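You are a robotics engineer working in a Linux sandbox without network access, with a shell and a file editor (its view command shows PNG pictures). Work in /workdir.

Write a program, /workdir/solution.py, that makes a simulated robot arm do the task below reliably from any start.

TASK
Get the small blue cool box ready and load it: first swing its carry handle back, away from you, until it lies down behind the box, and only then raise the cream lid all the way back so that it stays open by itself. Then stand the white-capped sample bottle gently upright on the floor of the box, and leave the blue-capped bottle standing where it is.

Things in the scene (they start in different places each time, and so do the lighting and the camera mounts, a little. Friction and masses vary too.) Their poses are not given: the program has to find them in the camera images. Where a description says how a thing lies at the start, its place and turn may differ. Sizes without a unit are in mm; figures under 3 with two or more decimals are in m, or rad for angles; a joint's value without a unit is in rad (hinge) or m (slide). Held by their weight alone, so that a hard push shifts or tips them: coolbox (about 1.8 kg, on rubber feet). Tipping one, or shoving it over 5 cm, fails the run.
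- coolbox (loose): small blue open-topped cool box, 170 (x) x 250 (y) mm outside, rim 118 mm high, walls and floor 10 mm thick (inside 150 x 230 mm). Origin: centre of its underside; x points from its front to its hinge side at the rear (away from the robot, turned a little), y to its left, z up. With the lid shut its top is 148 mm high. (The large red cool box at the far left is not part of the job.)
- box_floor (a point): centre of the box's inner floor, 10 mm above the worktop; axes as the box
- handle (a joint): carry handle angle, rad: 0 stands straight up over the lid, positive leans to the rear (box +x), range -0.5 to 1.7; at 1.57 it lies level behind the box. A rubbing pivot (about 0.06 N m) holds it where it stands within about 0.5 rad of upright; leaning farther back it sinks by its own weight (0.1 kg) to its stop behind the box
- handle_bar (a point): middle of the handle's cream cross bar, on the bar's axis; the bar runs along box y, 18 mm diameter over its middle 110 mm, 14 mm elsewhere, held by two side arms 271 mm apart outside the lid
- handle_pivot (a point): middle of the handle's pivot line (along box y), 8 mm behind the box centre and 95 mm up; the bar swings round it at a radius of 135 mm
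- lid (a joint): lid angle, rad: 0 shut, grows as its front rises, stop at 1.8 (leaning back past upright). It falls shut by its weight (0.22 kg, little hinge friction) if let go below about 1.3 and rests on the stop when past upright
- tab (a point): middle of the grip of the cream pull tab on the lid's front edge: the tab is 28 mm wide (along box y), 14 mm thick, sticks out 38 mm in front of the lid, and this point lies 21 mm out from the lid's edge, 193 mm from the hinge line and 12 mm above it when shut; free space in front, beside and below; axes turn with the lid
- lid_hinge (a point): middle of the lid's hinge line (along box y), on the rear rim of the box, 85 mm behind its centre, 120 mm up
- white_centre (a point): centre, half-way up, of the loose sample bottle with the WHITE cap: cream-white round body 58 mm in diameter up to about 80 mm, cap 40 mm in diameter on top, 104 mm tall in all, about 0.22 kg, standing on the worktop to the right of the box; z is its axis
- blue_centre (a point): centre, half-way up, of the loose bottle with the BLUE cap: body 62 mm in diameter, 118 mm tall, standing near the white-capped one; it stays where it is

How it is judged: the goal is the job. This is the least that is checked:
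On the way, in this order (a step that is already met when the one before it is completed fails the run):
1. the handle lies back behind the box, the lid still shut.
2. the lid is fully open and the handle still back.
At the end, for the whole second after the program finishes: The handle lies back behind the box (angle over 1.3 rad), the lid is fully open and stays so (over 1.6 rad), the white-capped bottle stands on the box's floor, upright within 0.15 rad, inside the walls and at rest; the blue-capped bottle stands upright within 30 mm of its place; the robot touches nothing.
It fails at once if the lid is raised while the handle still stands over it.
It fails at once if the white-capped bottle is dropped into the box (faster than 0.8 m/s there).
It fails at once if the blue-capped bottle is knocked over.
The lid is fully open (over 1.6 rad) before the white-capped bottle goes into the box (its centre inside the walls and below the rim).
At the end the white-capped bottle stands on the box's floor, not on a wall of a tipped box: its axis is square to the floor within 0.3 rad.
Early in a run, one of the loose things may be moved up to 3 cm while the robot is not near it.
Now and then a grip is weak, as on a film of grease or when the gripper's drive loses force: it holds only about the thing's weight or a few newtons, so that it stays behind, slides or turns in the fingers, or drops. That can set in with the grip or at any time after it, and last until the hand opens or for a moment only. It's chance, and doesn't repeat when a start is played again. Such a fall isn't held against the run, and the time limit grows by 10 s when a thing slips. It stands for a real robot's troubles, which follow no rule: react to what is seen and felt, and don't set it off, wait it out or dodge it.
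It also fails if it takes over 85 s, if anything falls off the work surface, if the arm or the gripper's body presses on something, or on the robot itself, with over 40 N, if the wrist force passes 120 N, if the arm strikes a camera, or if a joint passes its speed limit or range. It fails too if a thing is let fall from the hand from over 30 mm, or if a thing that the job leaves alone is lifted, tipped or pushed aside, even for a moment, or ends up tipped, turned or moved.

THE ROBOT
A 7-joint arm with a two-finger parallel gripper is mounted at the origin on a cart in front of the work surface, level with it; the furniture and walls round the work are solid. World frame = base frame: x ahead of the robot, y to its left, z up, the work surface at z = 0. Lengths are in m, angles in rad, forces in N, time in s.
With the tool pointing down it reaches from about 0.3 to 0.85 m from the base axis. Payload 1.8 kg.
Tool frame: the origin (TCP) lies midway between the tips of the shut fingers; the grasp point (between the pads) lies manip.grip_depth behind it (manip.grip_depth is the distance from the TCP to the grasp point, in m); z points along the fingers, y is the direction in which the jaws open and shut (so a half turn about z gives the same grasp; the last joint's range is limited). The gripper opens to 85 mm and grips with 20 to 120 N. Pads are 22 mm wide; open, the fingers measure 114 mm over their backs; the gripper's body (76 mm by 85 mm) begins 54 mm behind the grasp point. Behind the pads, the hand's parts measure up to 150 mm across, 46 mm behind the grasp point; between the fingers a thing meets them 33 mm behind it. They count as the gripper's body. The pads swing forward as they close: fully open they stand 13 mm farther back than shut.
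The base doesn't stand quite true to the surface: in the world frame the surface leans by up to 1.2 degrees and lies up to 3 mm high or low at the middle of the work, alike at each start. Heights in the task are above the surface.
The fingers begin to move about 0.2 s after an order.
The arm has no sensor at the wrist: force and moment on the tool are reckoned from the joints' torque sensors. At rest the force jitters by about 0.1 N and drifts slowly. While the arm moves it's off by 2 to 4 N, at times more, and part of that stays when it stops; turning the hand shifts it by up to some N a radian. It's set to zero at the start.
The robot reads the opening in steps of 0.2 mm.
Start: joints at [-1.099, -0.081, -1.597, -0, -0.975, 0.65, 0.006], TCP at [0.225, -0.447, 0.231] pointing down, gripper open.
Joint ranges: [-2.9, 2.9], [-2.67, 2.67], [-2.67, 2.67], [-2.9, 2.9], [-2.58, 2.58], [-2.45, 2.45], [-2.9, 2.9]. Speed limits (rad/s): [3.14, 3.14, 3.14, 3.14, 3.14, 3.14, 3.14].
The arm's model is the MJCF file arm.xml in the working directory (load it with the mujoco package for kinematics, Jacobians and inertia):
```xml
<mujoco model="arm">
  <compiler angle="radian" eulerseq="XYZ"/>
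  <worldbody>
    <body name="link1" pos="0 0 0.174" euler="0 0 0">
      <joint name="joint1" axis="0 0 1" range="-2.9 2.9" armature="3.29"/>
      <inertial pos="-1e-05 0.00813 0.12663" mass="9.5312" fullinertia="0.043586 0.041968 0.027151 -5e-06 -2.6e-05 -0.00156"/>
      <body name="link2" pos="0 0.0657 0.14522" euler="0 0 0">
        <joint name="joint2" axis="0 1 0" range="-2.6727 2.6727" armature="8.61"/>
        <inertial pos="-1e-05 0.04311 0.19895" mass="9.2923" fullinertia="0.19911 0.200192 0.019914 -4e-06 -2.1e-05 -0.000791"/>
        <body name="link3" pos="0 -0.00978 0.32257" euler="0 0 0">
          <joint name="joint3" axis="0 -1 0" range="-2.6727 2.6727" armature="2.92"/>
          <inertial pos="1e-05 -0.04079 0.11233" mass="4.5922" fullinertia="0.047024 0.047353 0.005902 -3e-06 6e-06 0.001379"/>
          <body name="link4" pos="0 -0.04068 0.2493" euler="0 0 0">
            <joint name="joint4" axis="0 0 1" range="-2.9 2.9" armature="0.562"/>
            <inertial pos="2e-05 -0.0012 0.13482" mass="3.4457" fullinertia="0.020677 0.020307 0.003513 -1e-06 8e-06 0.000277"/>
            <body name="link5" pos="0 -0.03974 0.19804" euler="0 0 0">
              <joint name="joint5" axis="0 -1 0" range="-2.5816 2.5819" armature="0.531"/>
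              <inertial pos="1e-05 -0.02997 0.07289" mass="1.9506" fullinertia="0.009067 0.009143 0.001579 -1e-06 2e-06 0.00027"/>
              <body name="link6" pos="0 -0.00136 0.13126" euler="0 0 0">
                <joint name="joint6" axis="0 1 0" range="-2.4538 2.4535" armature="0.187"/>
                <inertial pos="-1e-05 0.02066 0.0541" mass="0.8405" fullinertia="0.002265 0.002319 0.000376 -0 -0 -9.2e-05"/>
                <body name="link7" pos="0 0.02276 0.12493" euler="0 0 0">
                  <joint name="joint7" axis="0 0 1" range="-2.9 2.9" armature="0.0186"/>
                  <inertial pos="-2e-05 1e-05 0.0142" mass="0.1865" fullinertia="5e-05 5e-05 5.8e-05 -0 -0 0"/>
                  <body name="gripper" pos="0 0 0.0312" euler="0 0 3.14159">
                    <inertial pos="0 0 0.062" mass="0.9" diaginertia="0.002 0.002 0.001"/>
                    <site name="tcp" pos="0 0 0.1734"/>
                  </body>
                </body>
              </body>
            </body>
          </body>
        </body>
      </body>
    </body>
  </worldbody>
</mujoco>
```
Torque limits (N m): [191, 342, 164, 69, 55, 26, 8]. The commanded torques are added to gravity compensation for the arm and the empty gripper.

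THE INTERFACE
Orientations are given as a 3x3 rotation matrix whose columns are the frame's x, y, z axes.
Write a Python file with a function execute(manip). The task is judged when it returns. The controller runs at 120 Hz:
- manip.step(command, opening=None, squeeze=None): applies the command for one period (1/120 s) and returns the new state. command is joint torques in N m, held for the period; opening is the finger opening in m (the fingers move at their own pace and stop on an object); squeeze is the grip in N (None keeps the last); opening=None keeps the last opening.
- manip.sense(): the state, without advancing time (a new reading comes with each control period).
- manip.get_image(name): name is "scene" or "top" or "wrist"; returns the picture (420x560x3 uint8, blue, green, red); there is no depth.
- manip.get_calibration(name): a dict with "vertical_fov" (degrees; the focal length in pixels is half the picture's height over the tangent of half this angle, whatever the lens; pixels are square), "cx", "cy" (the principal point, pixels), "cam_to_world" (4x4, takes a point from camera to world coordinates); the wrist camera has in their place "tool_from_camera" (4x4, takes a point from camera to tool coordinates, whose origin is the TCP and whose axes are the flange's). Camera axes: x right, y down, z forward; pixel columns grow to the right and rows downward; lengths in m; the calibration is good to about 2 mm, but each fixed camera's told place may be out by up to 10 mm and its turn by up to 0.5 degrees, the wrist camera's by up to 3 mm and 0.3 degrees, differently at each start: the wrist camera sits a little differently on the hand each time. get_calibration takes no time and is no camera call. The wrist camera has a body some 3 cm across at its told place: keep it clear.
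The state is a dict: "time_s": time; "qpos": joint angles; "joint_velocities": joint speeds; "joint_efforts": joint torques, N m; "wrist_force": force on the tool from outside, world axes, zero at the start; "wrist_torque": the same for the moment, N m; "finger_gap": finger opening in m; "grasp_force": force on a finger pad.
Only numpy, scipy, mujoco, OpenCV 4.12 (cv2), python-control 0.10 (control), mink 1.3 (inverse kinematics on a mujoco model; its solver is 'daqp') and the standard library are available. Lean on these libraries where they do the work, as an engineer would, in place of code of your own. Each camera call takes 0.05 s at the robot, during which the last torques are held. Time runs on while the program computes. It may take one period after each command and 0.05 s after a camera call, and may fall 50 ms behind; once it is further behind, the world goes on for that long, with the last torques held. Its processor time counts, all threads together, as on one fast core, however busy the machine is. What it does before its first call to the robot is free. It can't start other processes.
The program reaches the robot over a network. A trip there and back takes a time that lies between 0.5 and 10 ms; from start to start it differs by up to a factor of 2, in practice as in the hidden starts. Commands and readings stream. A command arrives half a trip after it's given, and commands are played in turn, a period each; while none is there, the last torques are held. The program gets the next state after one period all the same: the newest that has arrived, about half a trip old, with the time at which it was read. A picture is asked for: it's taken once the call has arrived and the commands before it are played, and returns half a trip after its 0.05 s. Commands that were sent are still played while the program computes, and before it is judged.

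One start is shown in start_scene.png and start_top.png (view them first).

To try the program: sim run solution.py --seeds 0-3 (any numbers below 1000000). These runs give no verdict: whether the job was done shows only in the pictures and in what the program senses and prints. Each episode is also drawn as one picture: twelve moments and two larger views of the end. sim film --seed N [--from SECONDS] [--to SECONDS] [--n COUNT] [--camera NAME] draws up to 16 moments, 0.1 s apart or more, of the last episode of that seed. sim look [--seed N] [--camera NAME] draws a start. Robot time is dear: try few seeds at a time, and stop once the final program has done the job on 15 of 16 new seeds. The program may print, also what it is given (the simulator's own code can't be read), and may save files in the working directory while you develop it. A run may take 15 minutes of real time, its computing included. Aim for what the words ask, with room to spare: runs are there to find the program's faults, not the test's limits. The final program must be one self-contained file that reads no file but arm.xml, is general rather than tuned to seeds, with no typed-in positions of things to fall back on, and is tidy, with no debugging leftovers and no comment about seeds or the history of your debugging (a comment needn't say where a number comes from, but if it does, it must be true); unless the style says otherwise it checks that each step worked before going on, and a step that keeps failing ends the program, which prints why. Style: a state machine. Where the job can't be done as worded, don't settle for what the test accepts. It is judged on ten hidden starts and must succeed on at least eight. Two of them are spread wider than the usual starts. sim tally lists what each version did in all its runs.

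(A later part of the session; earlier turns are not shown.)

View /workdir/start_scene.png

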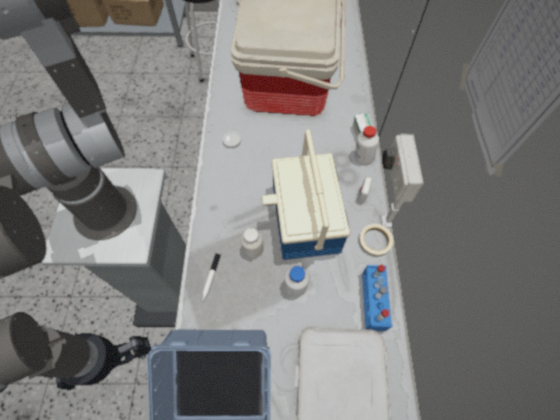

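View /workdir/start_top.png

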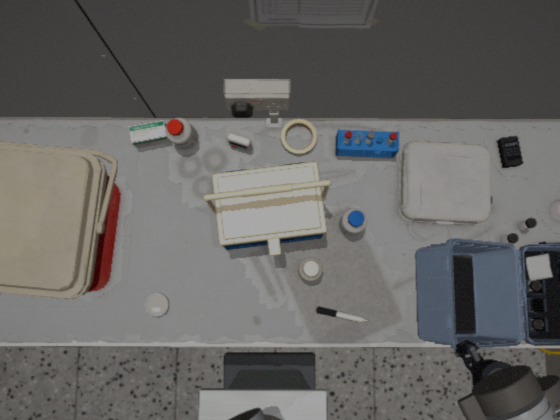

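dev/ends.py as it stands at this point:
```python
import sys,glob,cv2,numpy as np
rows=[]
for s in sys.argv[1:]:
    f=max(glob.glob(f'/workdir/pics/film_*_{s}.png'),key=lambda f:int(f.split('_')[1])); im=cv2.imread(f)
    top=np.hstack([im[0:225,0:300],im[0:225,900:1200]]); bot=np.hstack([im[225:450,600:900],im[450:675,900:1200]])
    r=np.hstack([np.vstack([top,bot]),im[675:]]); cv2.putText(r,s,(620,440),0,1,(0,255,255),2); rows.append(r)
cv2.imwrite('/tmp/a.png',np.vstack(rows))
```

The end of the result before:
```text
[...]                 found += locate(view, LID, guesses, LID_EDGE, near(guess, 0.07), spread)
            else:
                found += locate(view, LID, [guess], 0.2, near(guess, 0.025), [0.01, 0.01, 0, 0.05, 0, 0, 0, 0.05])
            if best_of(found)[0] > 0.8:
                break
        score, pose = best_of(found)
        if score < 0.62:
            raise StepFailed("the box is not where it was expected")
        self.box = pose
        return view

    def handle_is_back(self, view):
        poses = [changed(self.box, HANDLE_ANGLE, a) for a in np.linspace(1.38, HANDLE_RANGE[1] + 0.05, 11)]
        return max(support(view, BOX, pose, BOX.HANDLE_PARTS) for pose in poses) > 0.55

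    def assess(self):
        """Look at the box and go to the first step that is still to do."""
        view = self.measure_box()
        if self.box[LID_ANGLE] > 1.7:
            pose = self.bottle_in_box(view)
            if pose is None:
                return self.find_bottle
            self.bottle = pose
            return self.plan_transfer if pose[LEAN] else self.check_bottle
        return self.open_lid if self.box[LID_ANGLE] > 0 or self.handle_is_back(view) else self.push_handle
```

```bash
cd /workdir; md5sum solution.py; F='^seed [0-9]+:|peaks|failed|giving|done|Error|Trace'; sim run solution.py --seeds 201-204 | grep -E "$F"; python dev/ends.py 201 202 203 204; cp /tmp/a.png /tmp/c.png; sim run solution.py --seeds 205-208 | grep -E "$F"; python dev/ends.py 205 206 207 208
```

View /tmp/c.png

View /tmp/a.png

```text
7e66e3dc023c0fa7f5729c0f4111f29c  solution.py
seed 201: ran (39.13 s, 1.67 s of it while the program computed)
  peaks (forces smoothed over 0.04 s; joint_speed as a share of its limit): {'wrist_N': 5.88, 'joint_speed': 0.55}
     37.40 s  done: handle back, lid open, bottle standing in the box
seed 202: ran (38.83 s, 1.7 s of it while the program computed)
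  peaks (forces smoothed over 0.04 s; joint_speed as a share of its limit): {'wrist_N': 7.94, 'joint_speed': 0.55}
     37.12 s  done: handle back, lid open, bottle standing in the box
seed 203: ran (39.4 s, 1.66 s of it while the program computed)
  peaks (forces smoothed over 0.04 s; joint_speed as a share of its limit): {'wrist_N': 6.19, 'joint_speed': 0.58}
     37.70 s  done: handle back, lid open, bottle standing in the box
seed 204: ran (39.64 s, 1.65 s of it while the program computed)
  peaks (forces smoothed over 0.04 s; joint_speed as a share of its limit): {'wrist_N': 8.6, 'joint_speed': 0.58}
     37.94 s  done: handle back, lid open, bottle standing in the box
seed 205: ran (51.8 s, 3.17 s of it while the program computed)
  peaks (forces smoothed over 0.04 s; joint_speed as a share of its limit): {'wrist_N': 9.45, 'joint_speed': 0.57}
     28.63 s  grip_bottle failed: the grip is weak
     50.10 s  done: handle back, lid open, bottle standing in the box
seed 206: ran (38.5 s, 1.69 s of it while the program computed)
  peaks (forces smoothed over 0.04 s; joint_speed as a share of its limit): {'wrist_N': 5.9, 'joint_speed': 0.54}
     36.78 s  done: handle back, lid open, bottle standing in the box
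seed 207: ran (38.83 s, 1.66 s of it while the program computed)
  peaks (forces smoothed over 0.04 s; joint_speed as a share of its limit): {'wrist_N': 8.63, 'joint_speed': 0.54}
     37.13 s  done: handle back, lid open, bottle standing in the box
seed 208: ran (37.68 s, 1.7 s of it while the program computed)
  peaks (forces smoothed over 0.04 s; joint_speed as a share of its limit): {'wrist_N': 11.66, 'joint_speed': 0.55}
     35.98 s  done: handle back, lid open, bottle standing in the box
```

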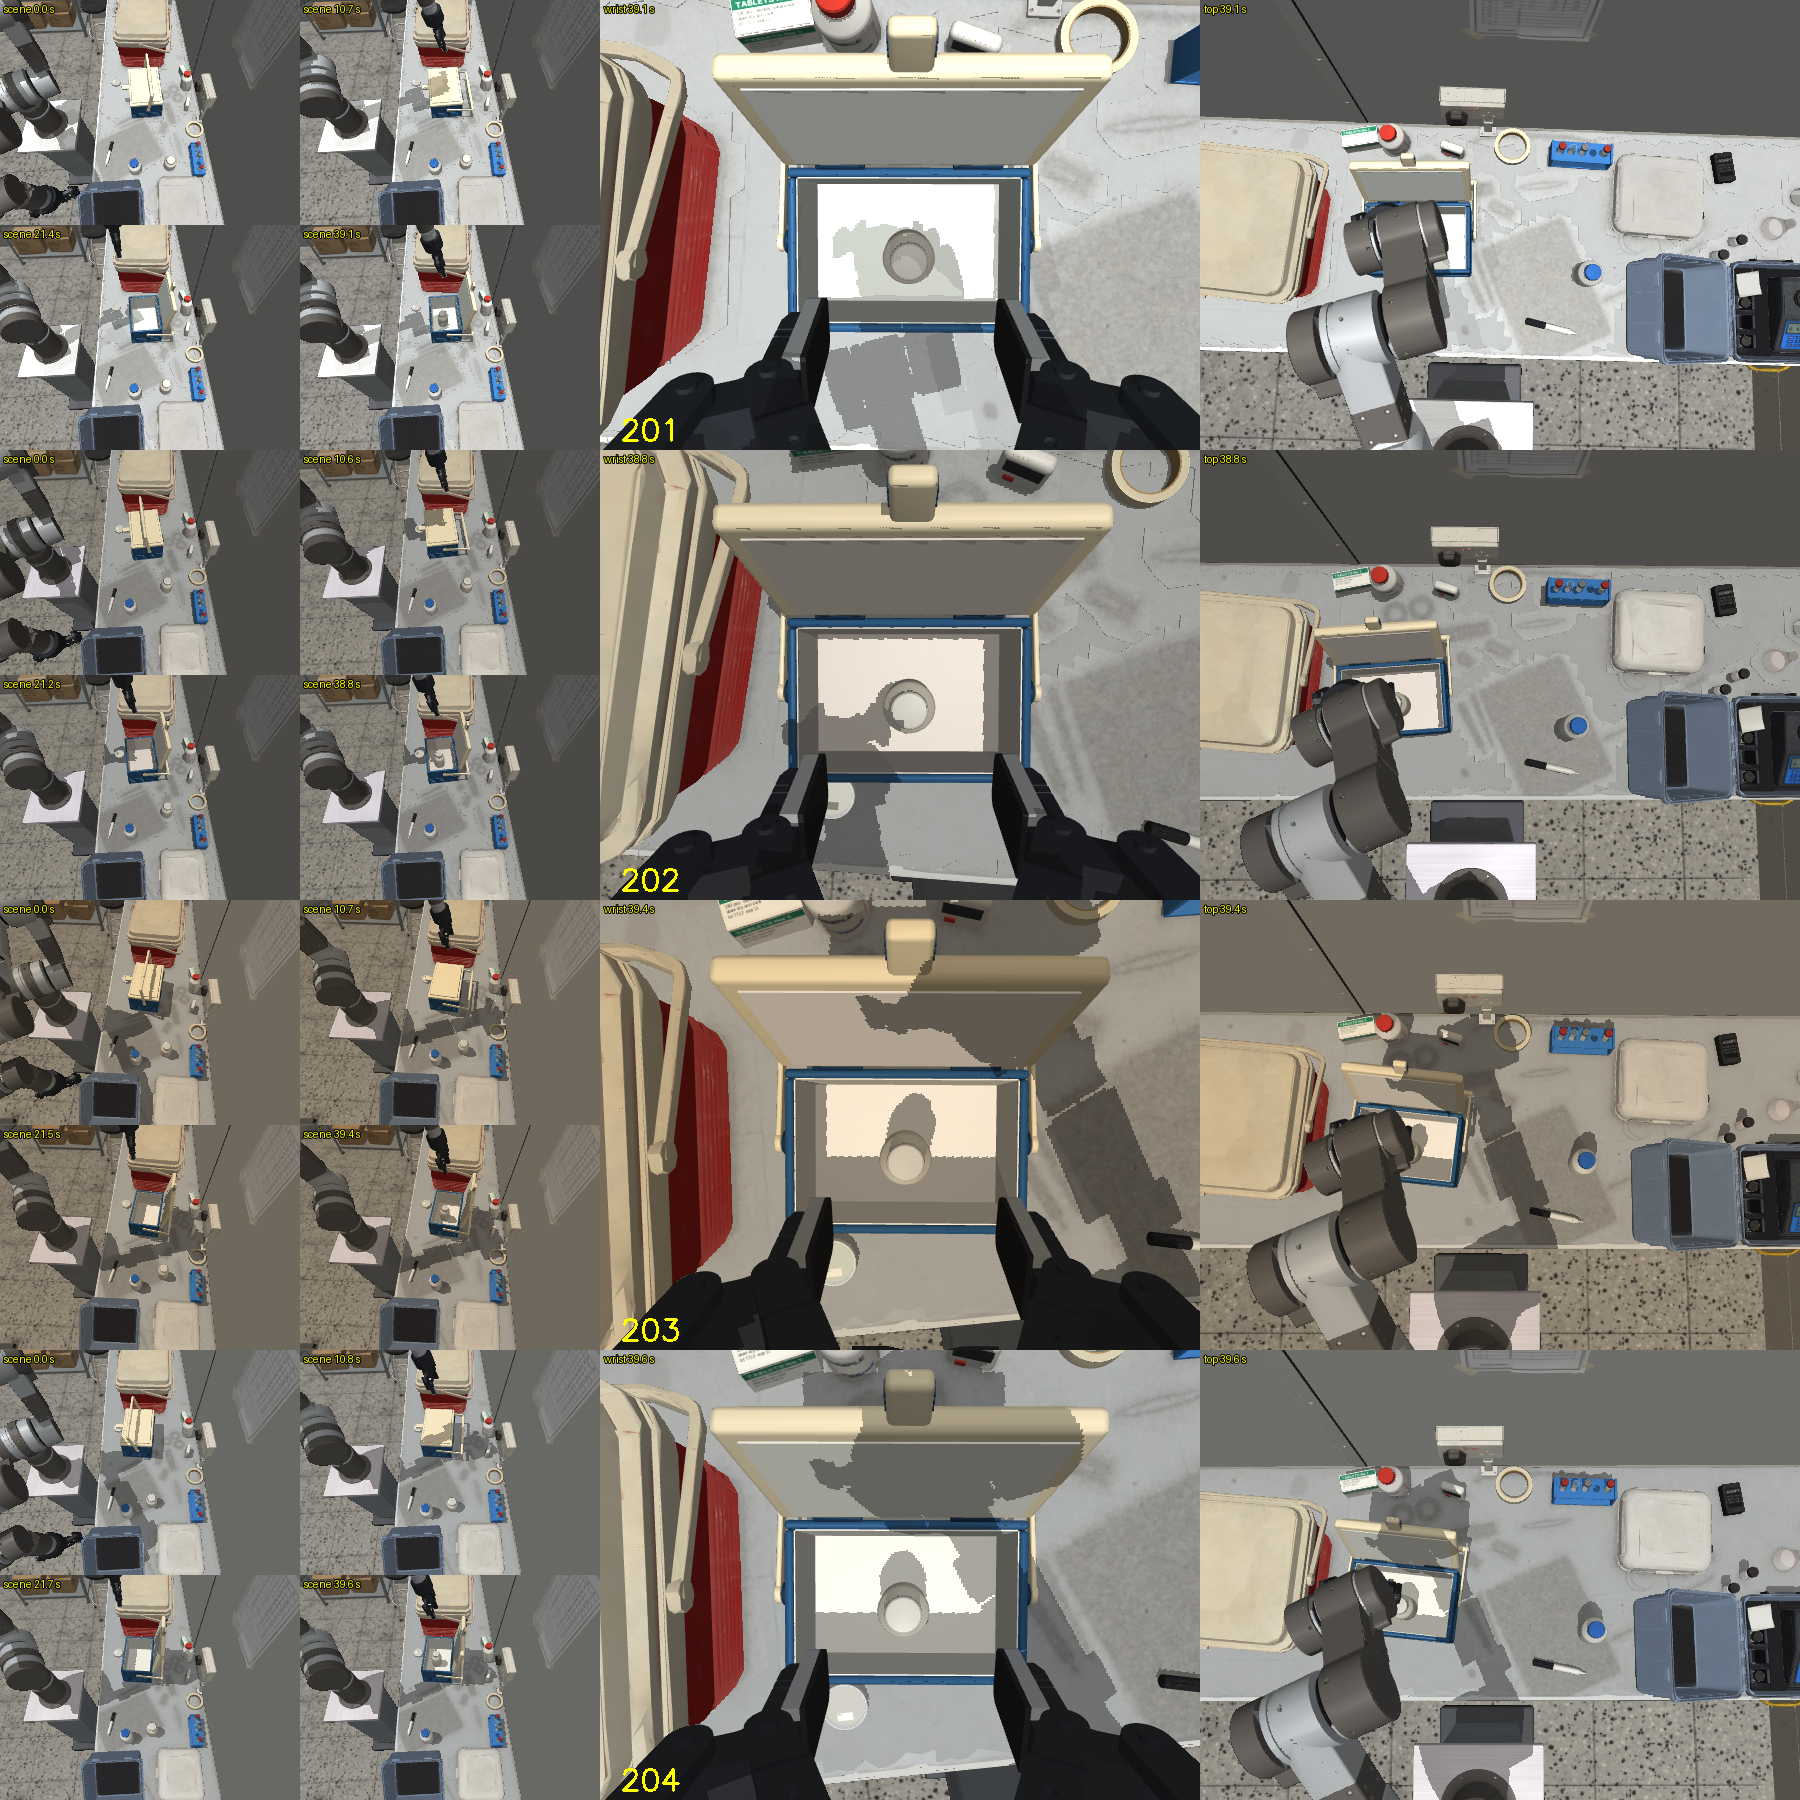

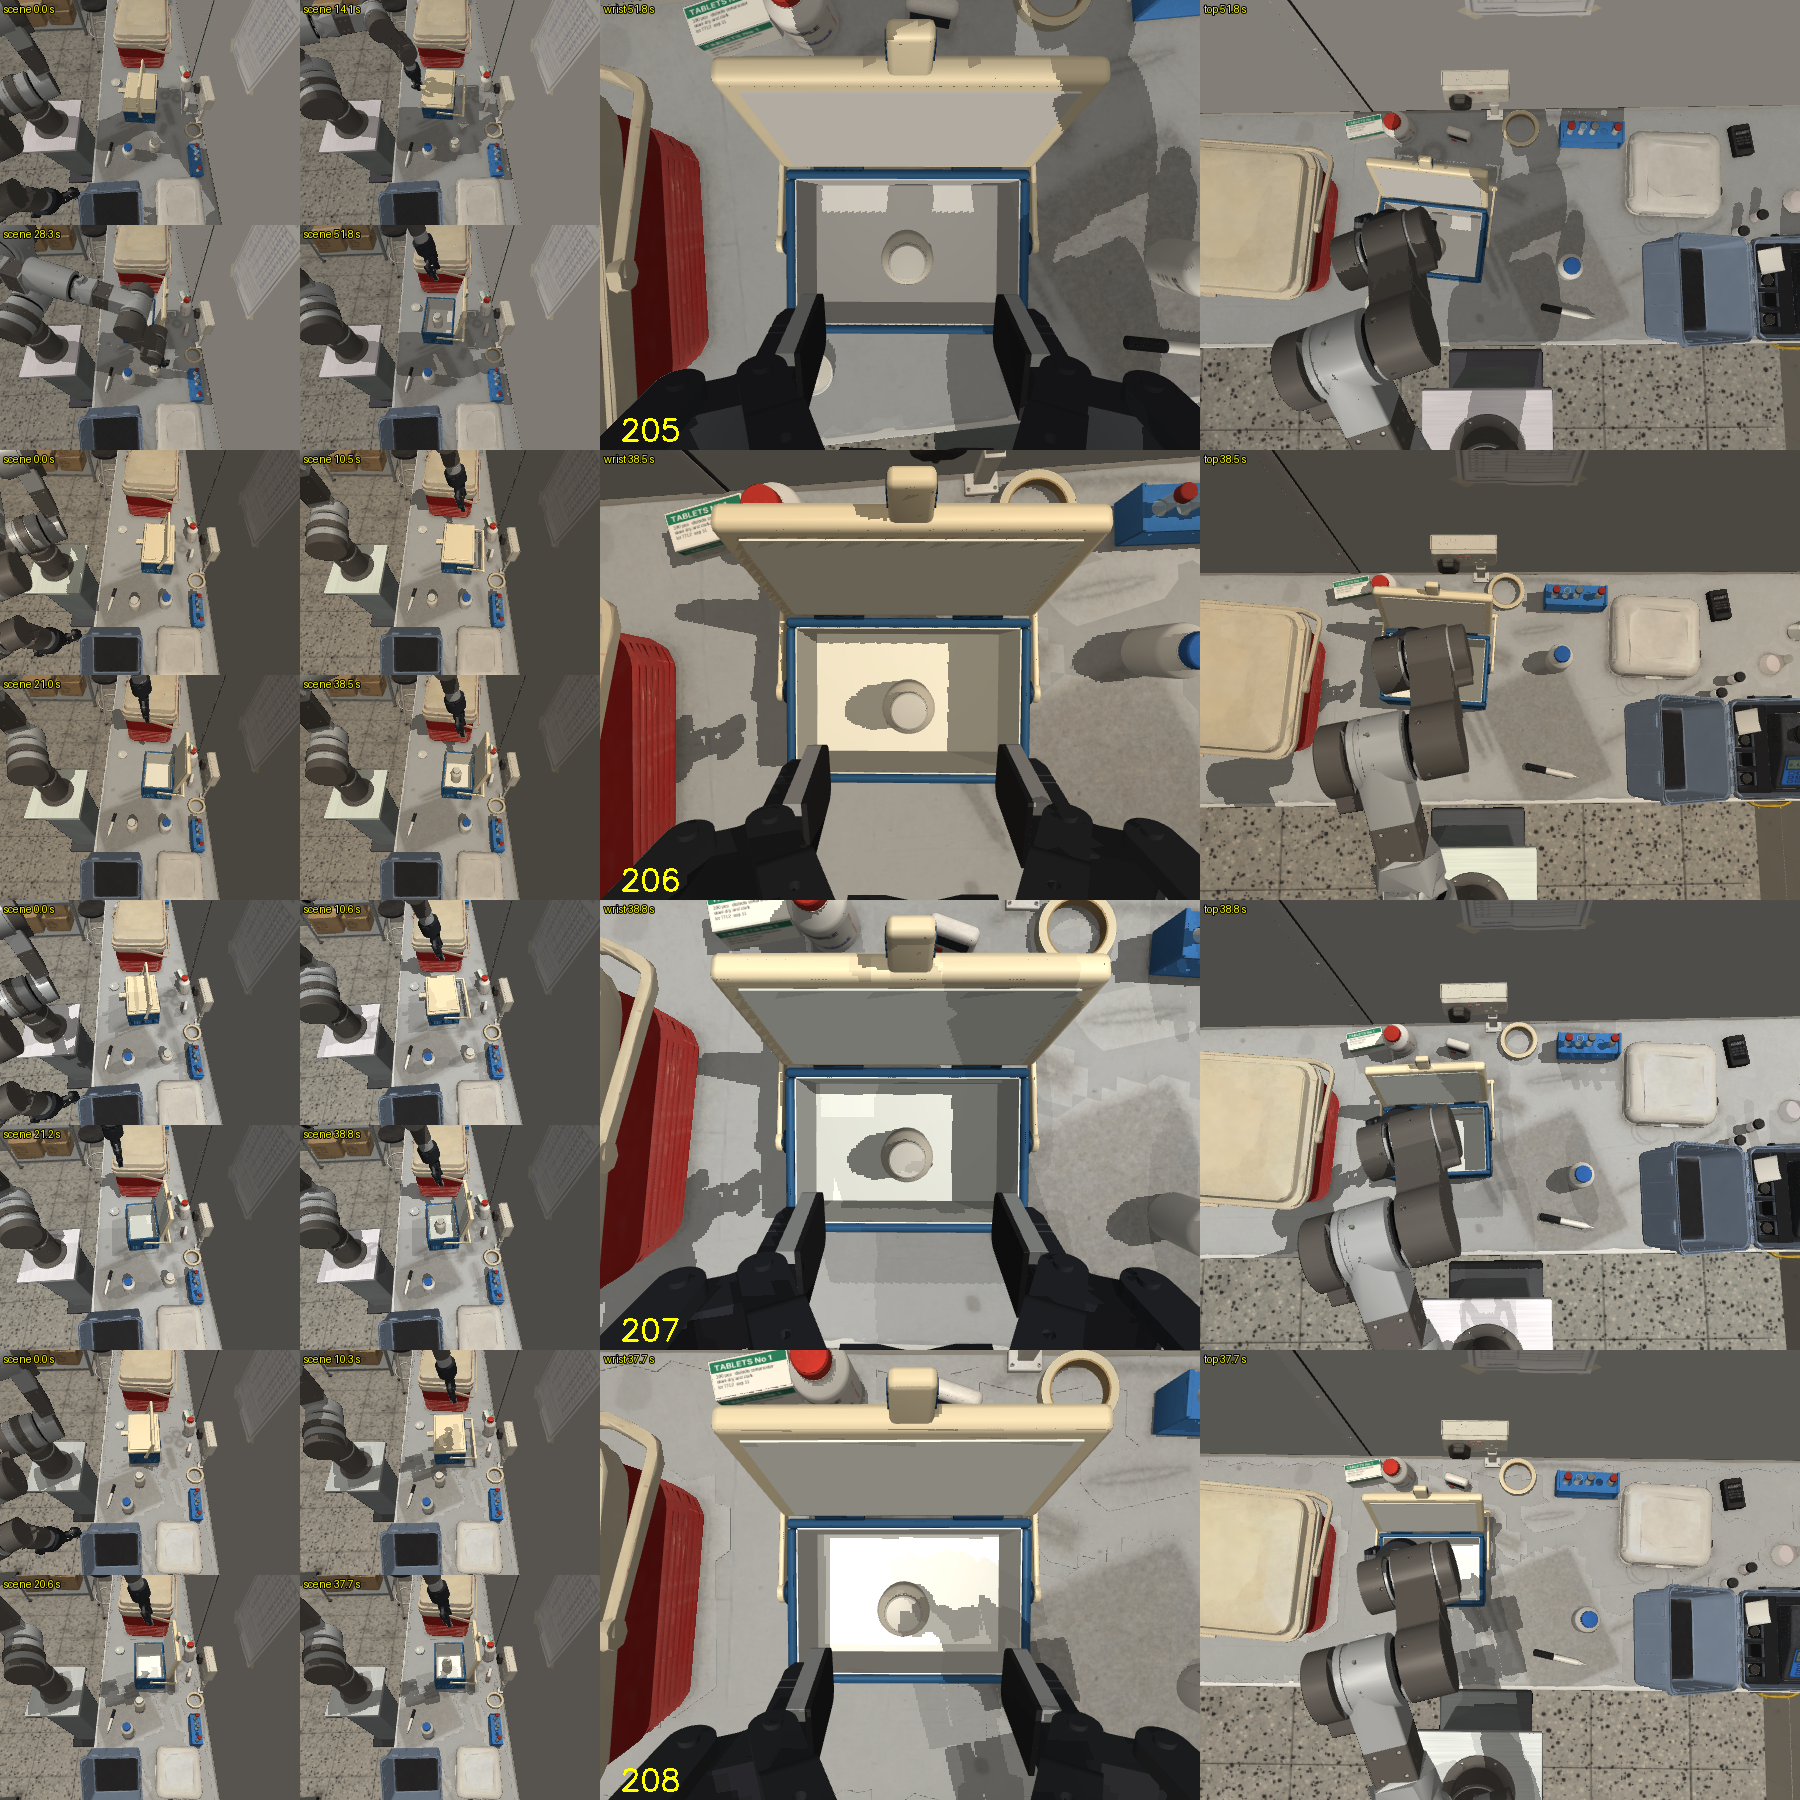

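```bash
cd /workdir; F='^seed [0-9]+:|peaks|failed|giving|done|Error|Trace'; sim run solution.py --seeds 209-212 | grep -E "$F"; python dev/ends.py 209 210 211 212; cp /tmp/a.png /tmp/c.png; sim run solution.py --seeds 213-216 | grep -E "$F"; python dev/ends.py 213 214 215 216
```

View /tmp/c.png

View /tmp/a.png

```text
seed 209: ran (54.25 s, 3.18 s of it while the program computed)
  peaks (forces smoothed over 0.04 s; joint_speed as a share of its limit): {'wrist_N': 7.59, 'joint_speed': 0.58}
     29.37 s  grip_bottle failed: the grip is weak
     52.52 s  done: handle back, lid open, bottle standing in the box
seed 210: ran (38.28 s, 1.68 s of it while the program computed)
  peaks (forces smoothed over 0.04 s; joint_speed as a share of its limit): {'wrist_N': 5.94, 'joint_speed': 0.55}
     36.58 s  done: handle back, lid open, bottle standing in the box
seed 211: ran (39.32 s, 1.73 s of it while the program computed)
  peaks (forces smoothed over 0.04 s; joint_speed as a share of its limit): {'wrist_N': 6.08, 'joint_speed': 0.54}
     37.61 s  done: handle back, lid open, bottle standing in the box
seed 212: ran (37.93 s, 1.68 s of it while the program computed)
  peaks (forces smoothed over 0.04 s; joint_speed as a share of its limit): {'wrist_N': 8.53, 'joint_speed': 0.46}
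     36.23 s  done: handle back, lid open, bottle standing in the box
seed 213: ran (38.85 s, 1.91 s of it while the program computed)
  peaks (forces smoothed over 0.04 s; joint_speed as a share of its limit): {'wrist_N': 5.59, 'joint_speed': 0.57}
     37.14 s  done: handle back, lid open, bottle standing in the box
seed 214: ran (38.13 s, 1.68 s of it while the program computed)
  peaks (forces smoothed over 0.04 s; joint_speed as a share of its limit): {'wrist_N': 6.84, 'joint_speed': 0.53}
     36.42 s  done: handle back, lid open, bottle standing in the box
seed 215: ran (38.68 s, 1.65 s of it while the program computed)
  peaks (forces smoothed over 0.04 s; joint_speed as a share of its limit): {'wrist_N': 6.12, 'joint_speed': 0.52}
     36.98 s  done: handle back, lid open, bottle standing in the box
seed 216: ran (38.04 s, 1.68 s of it while the program computed)
  peaks (forces smoothed over 0.04 s; joint_speed as a share of its limit): {'wrist_N': 7.38, 'joint_speed': 0.52}
     36.34 s  done: handle back, lid open, bottle standing in the box
```

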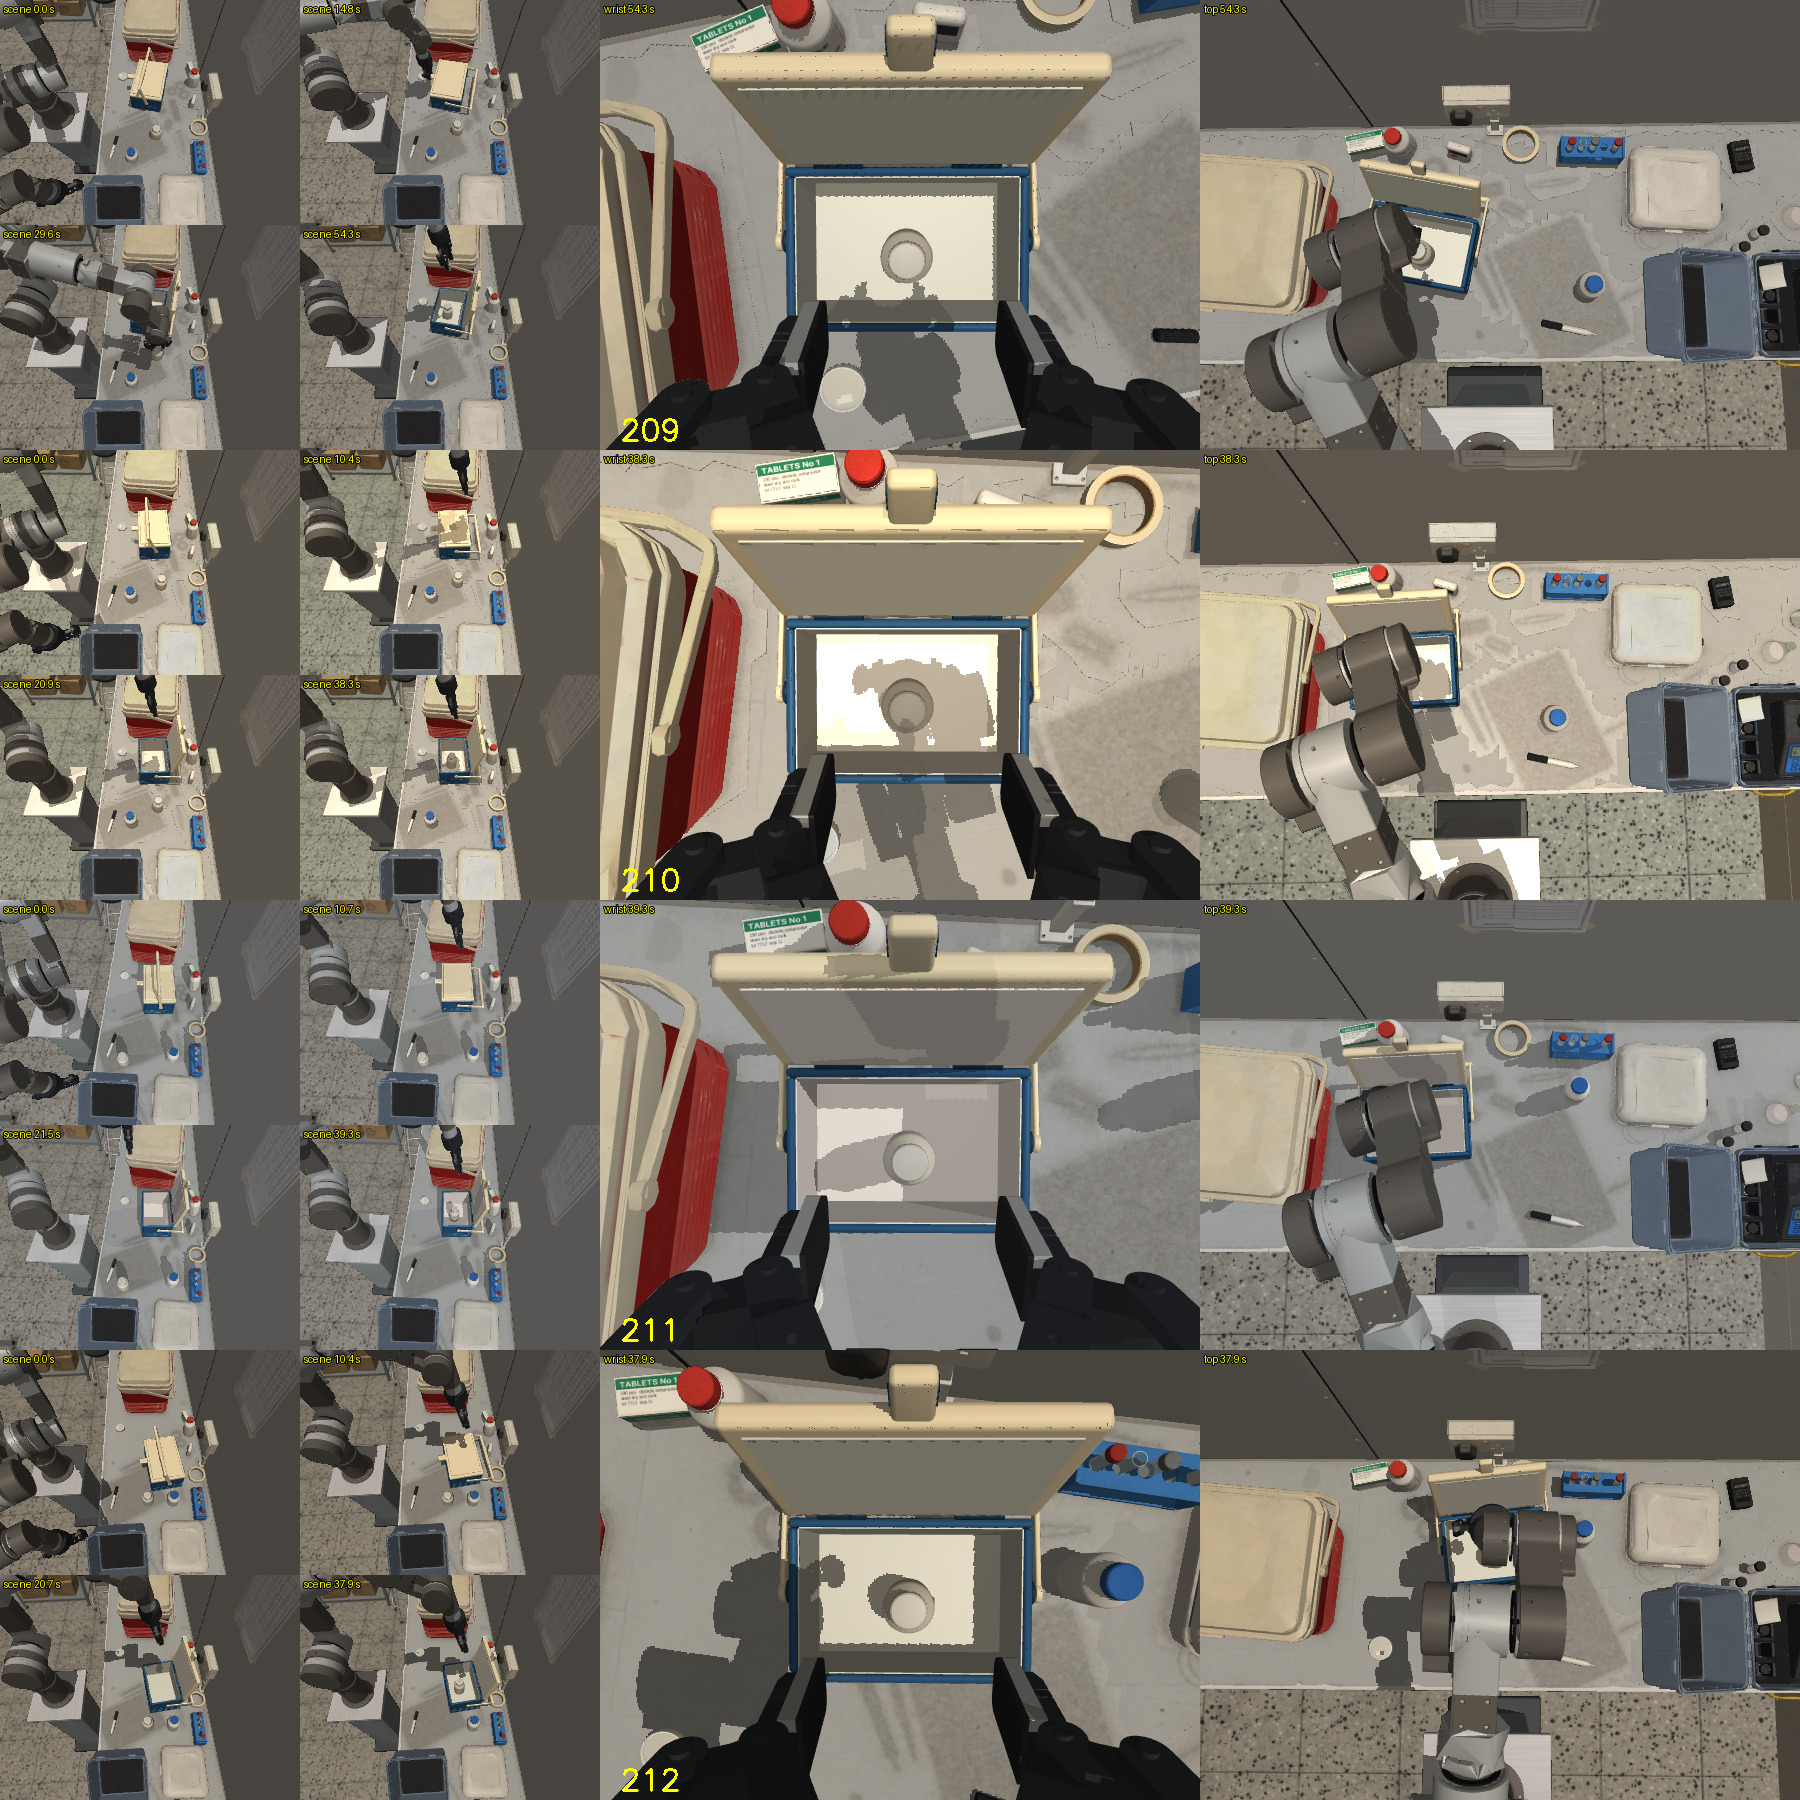

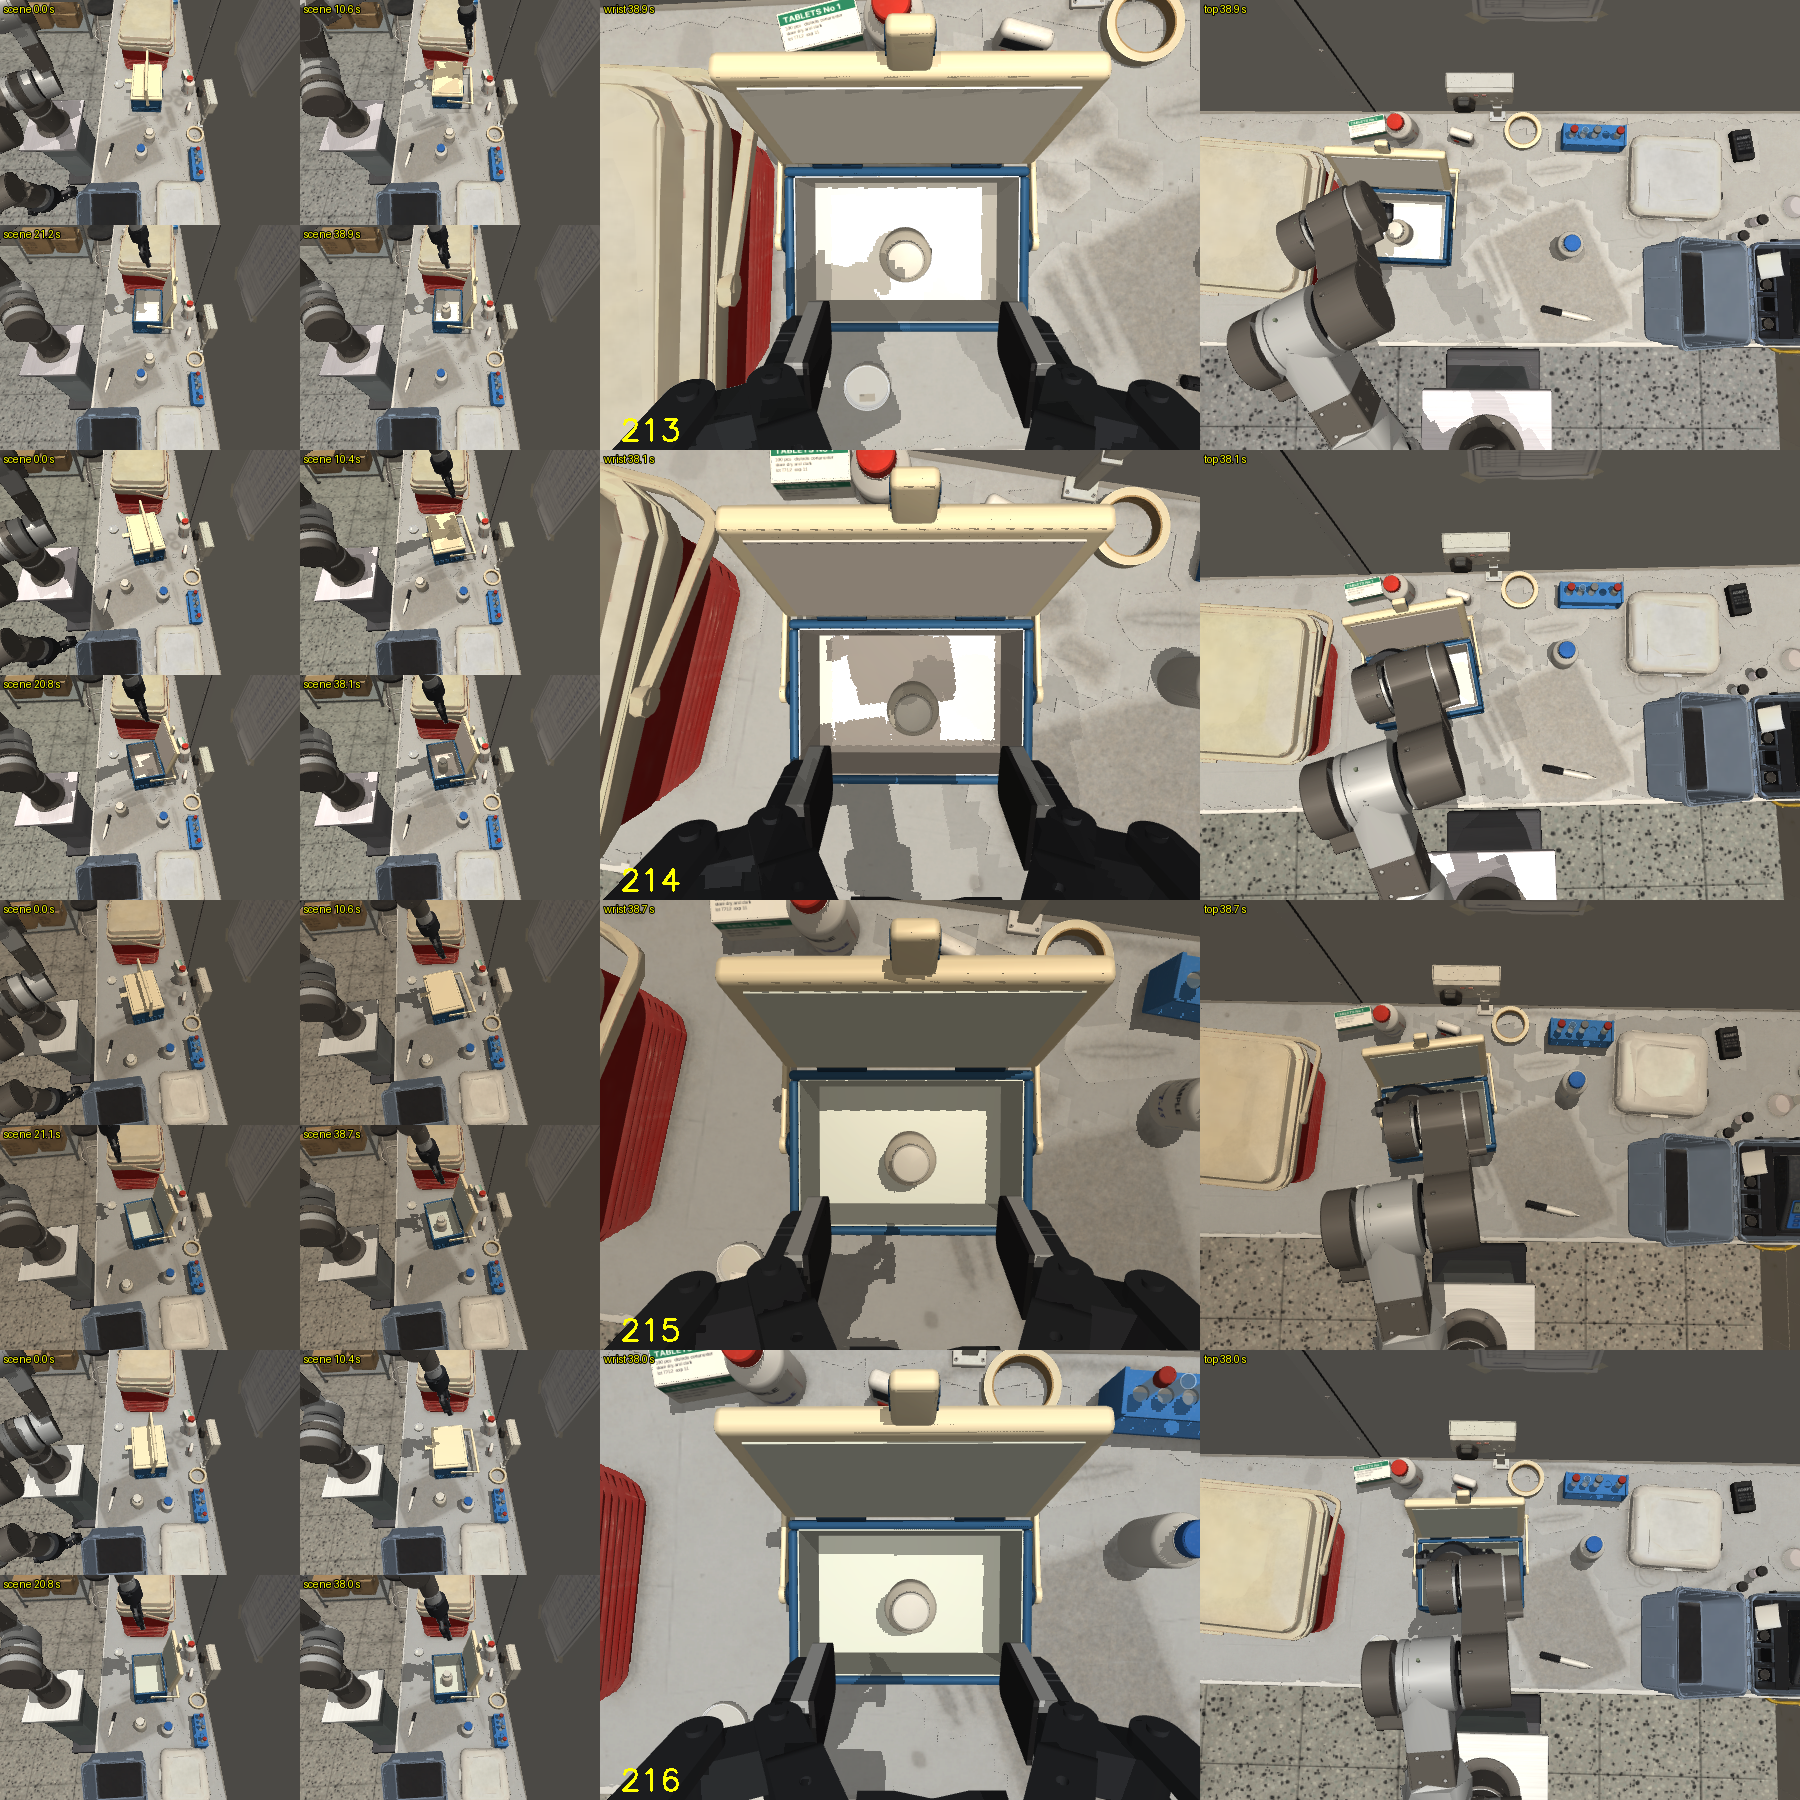

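```bash
cd /workdir; md5sum solution.py; sim tally | cut -c1-220; grep -n -i -E "seed|debug|todo|open\(|imwrite|pickle" solution.py; wc -l solution.py
```

```text
7e66e3dc023c0fa7f5729c0f4111f29c  solution.py
version 1, dev/probe0.py: 1 runs, on seeds 0; peak wrist force 2 N, highest fall 0 mm, largest shift of a thing to be left alone 0 mm
version 2, dev/probe1.py: 4 runs, on seeds 0-3; peak wrist force 2 N, highest fall 0 mm, largest shift of a thing to be left alone 0 mm
version 3, dev/rec.py: 1 runs, on seeds 0; peak wrist force 8 N, highest fall 0 mm, largest shift of a thing to be left alone 0 mm
version 4, dev/rec.py: 12 runs, on seeds 4-9,24,35,45; peak wrist force 15 N, highest fall 0 mm, largest shift of a thing to be left alone 0 mm
version 5, dev/rec.py: 1 runs, on seeds 45; peak wrist force 7 N, highest fall 0 mm, largest shift of a thing to be left alone 0 mm
version 6, dev/dropA.py: 1 runs, on seeds 6; peak wrist force 7 N, highest fall 92 mm, largest shift of a thing to be left alone 0 mm
version 7, dev/dropB.py: 3 runs, on seeds 9-10; peak wrist force 11 N, highest fall 116 mm, largest shift of a thing to be left alone 0 mm
version 8, dev/dropC.py: 1 runs, on seeds 12; peak wrist force 46 N, highest fall 81 mm, largest shift of a thing to be left alone 0 mm
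version 9, solution.py: 4 runs, on seeds 101-104; peak wrist force 7 N, highest fall 0 mm, largest shift of a thing to be left alone 0 mm
version 10, solution.py as it stands: 16 runs, on seeds 201-216; peak wrist force 12 N, highest fall 0 mm, largest shift of a thing to be left alone 0 mm
983 solution.py
```

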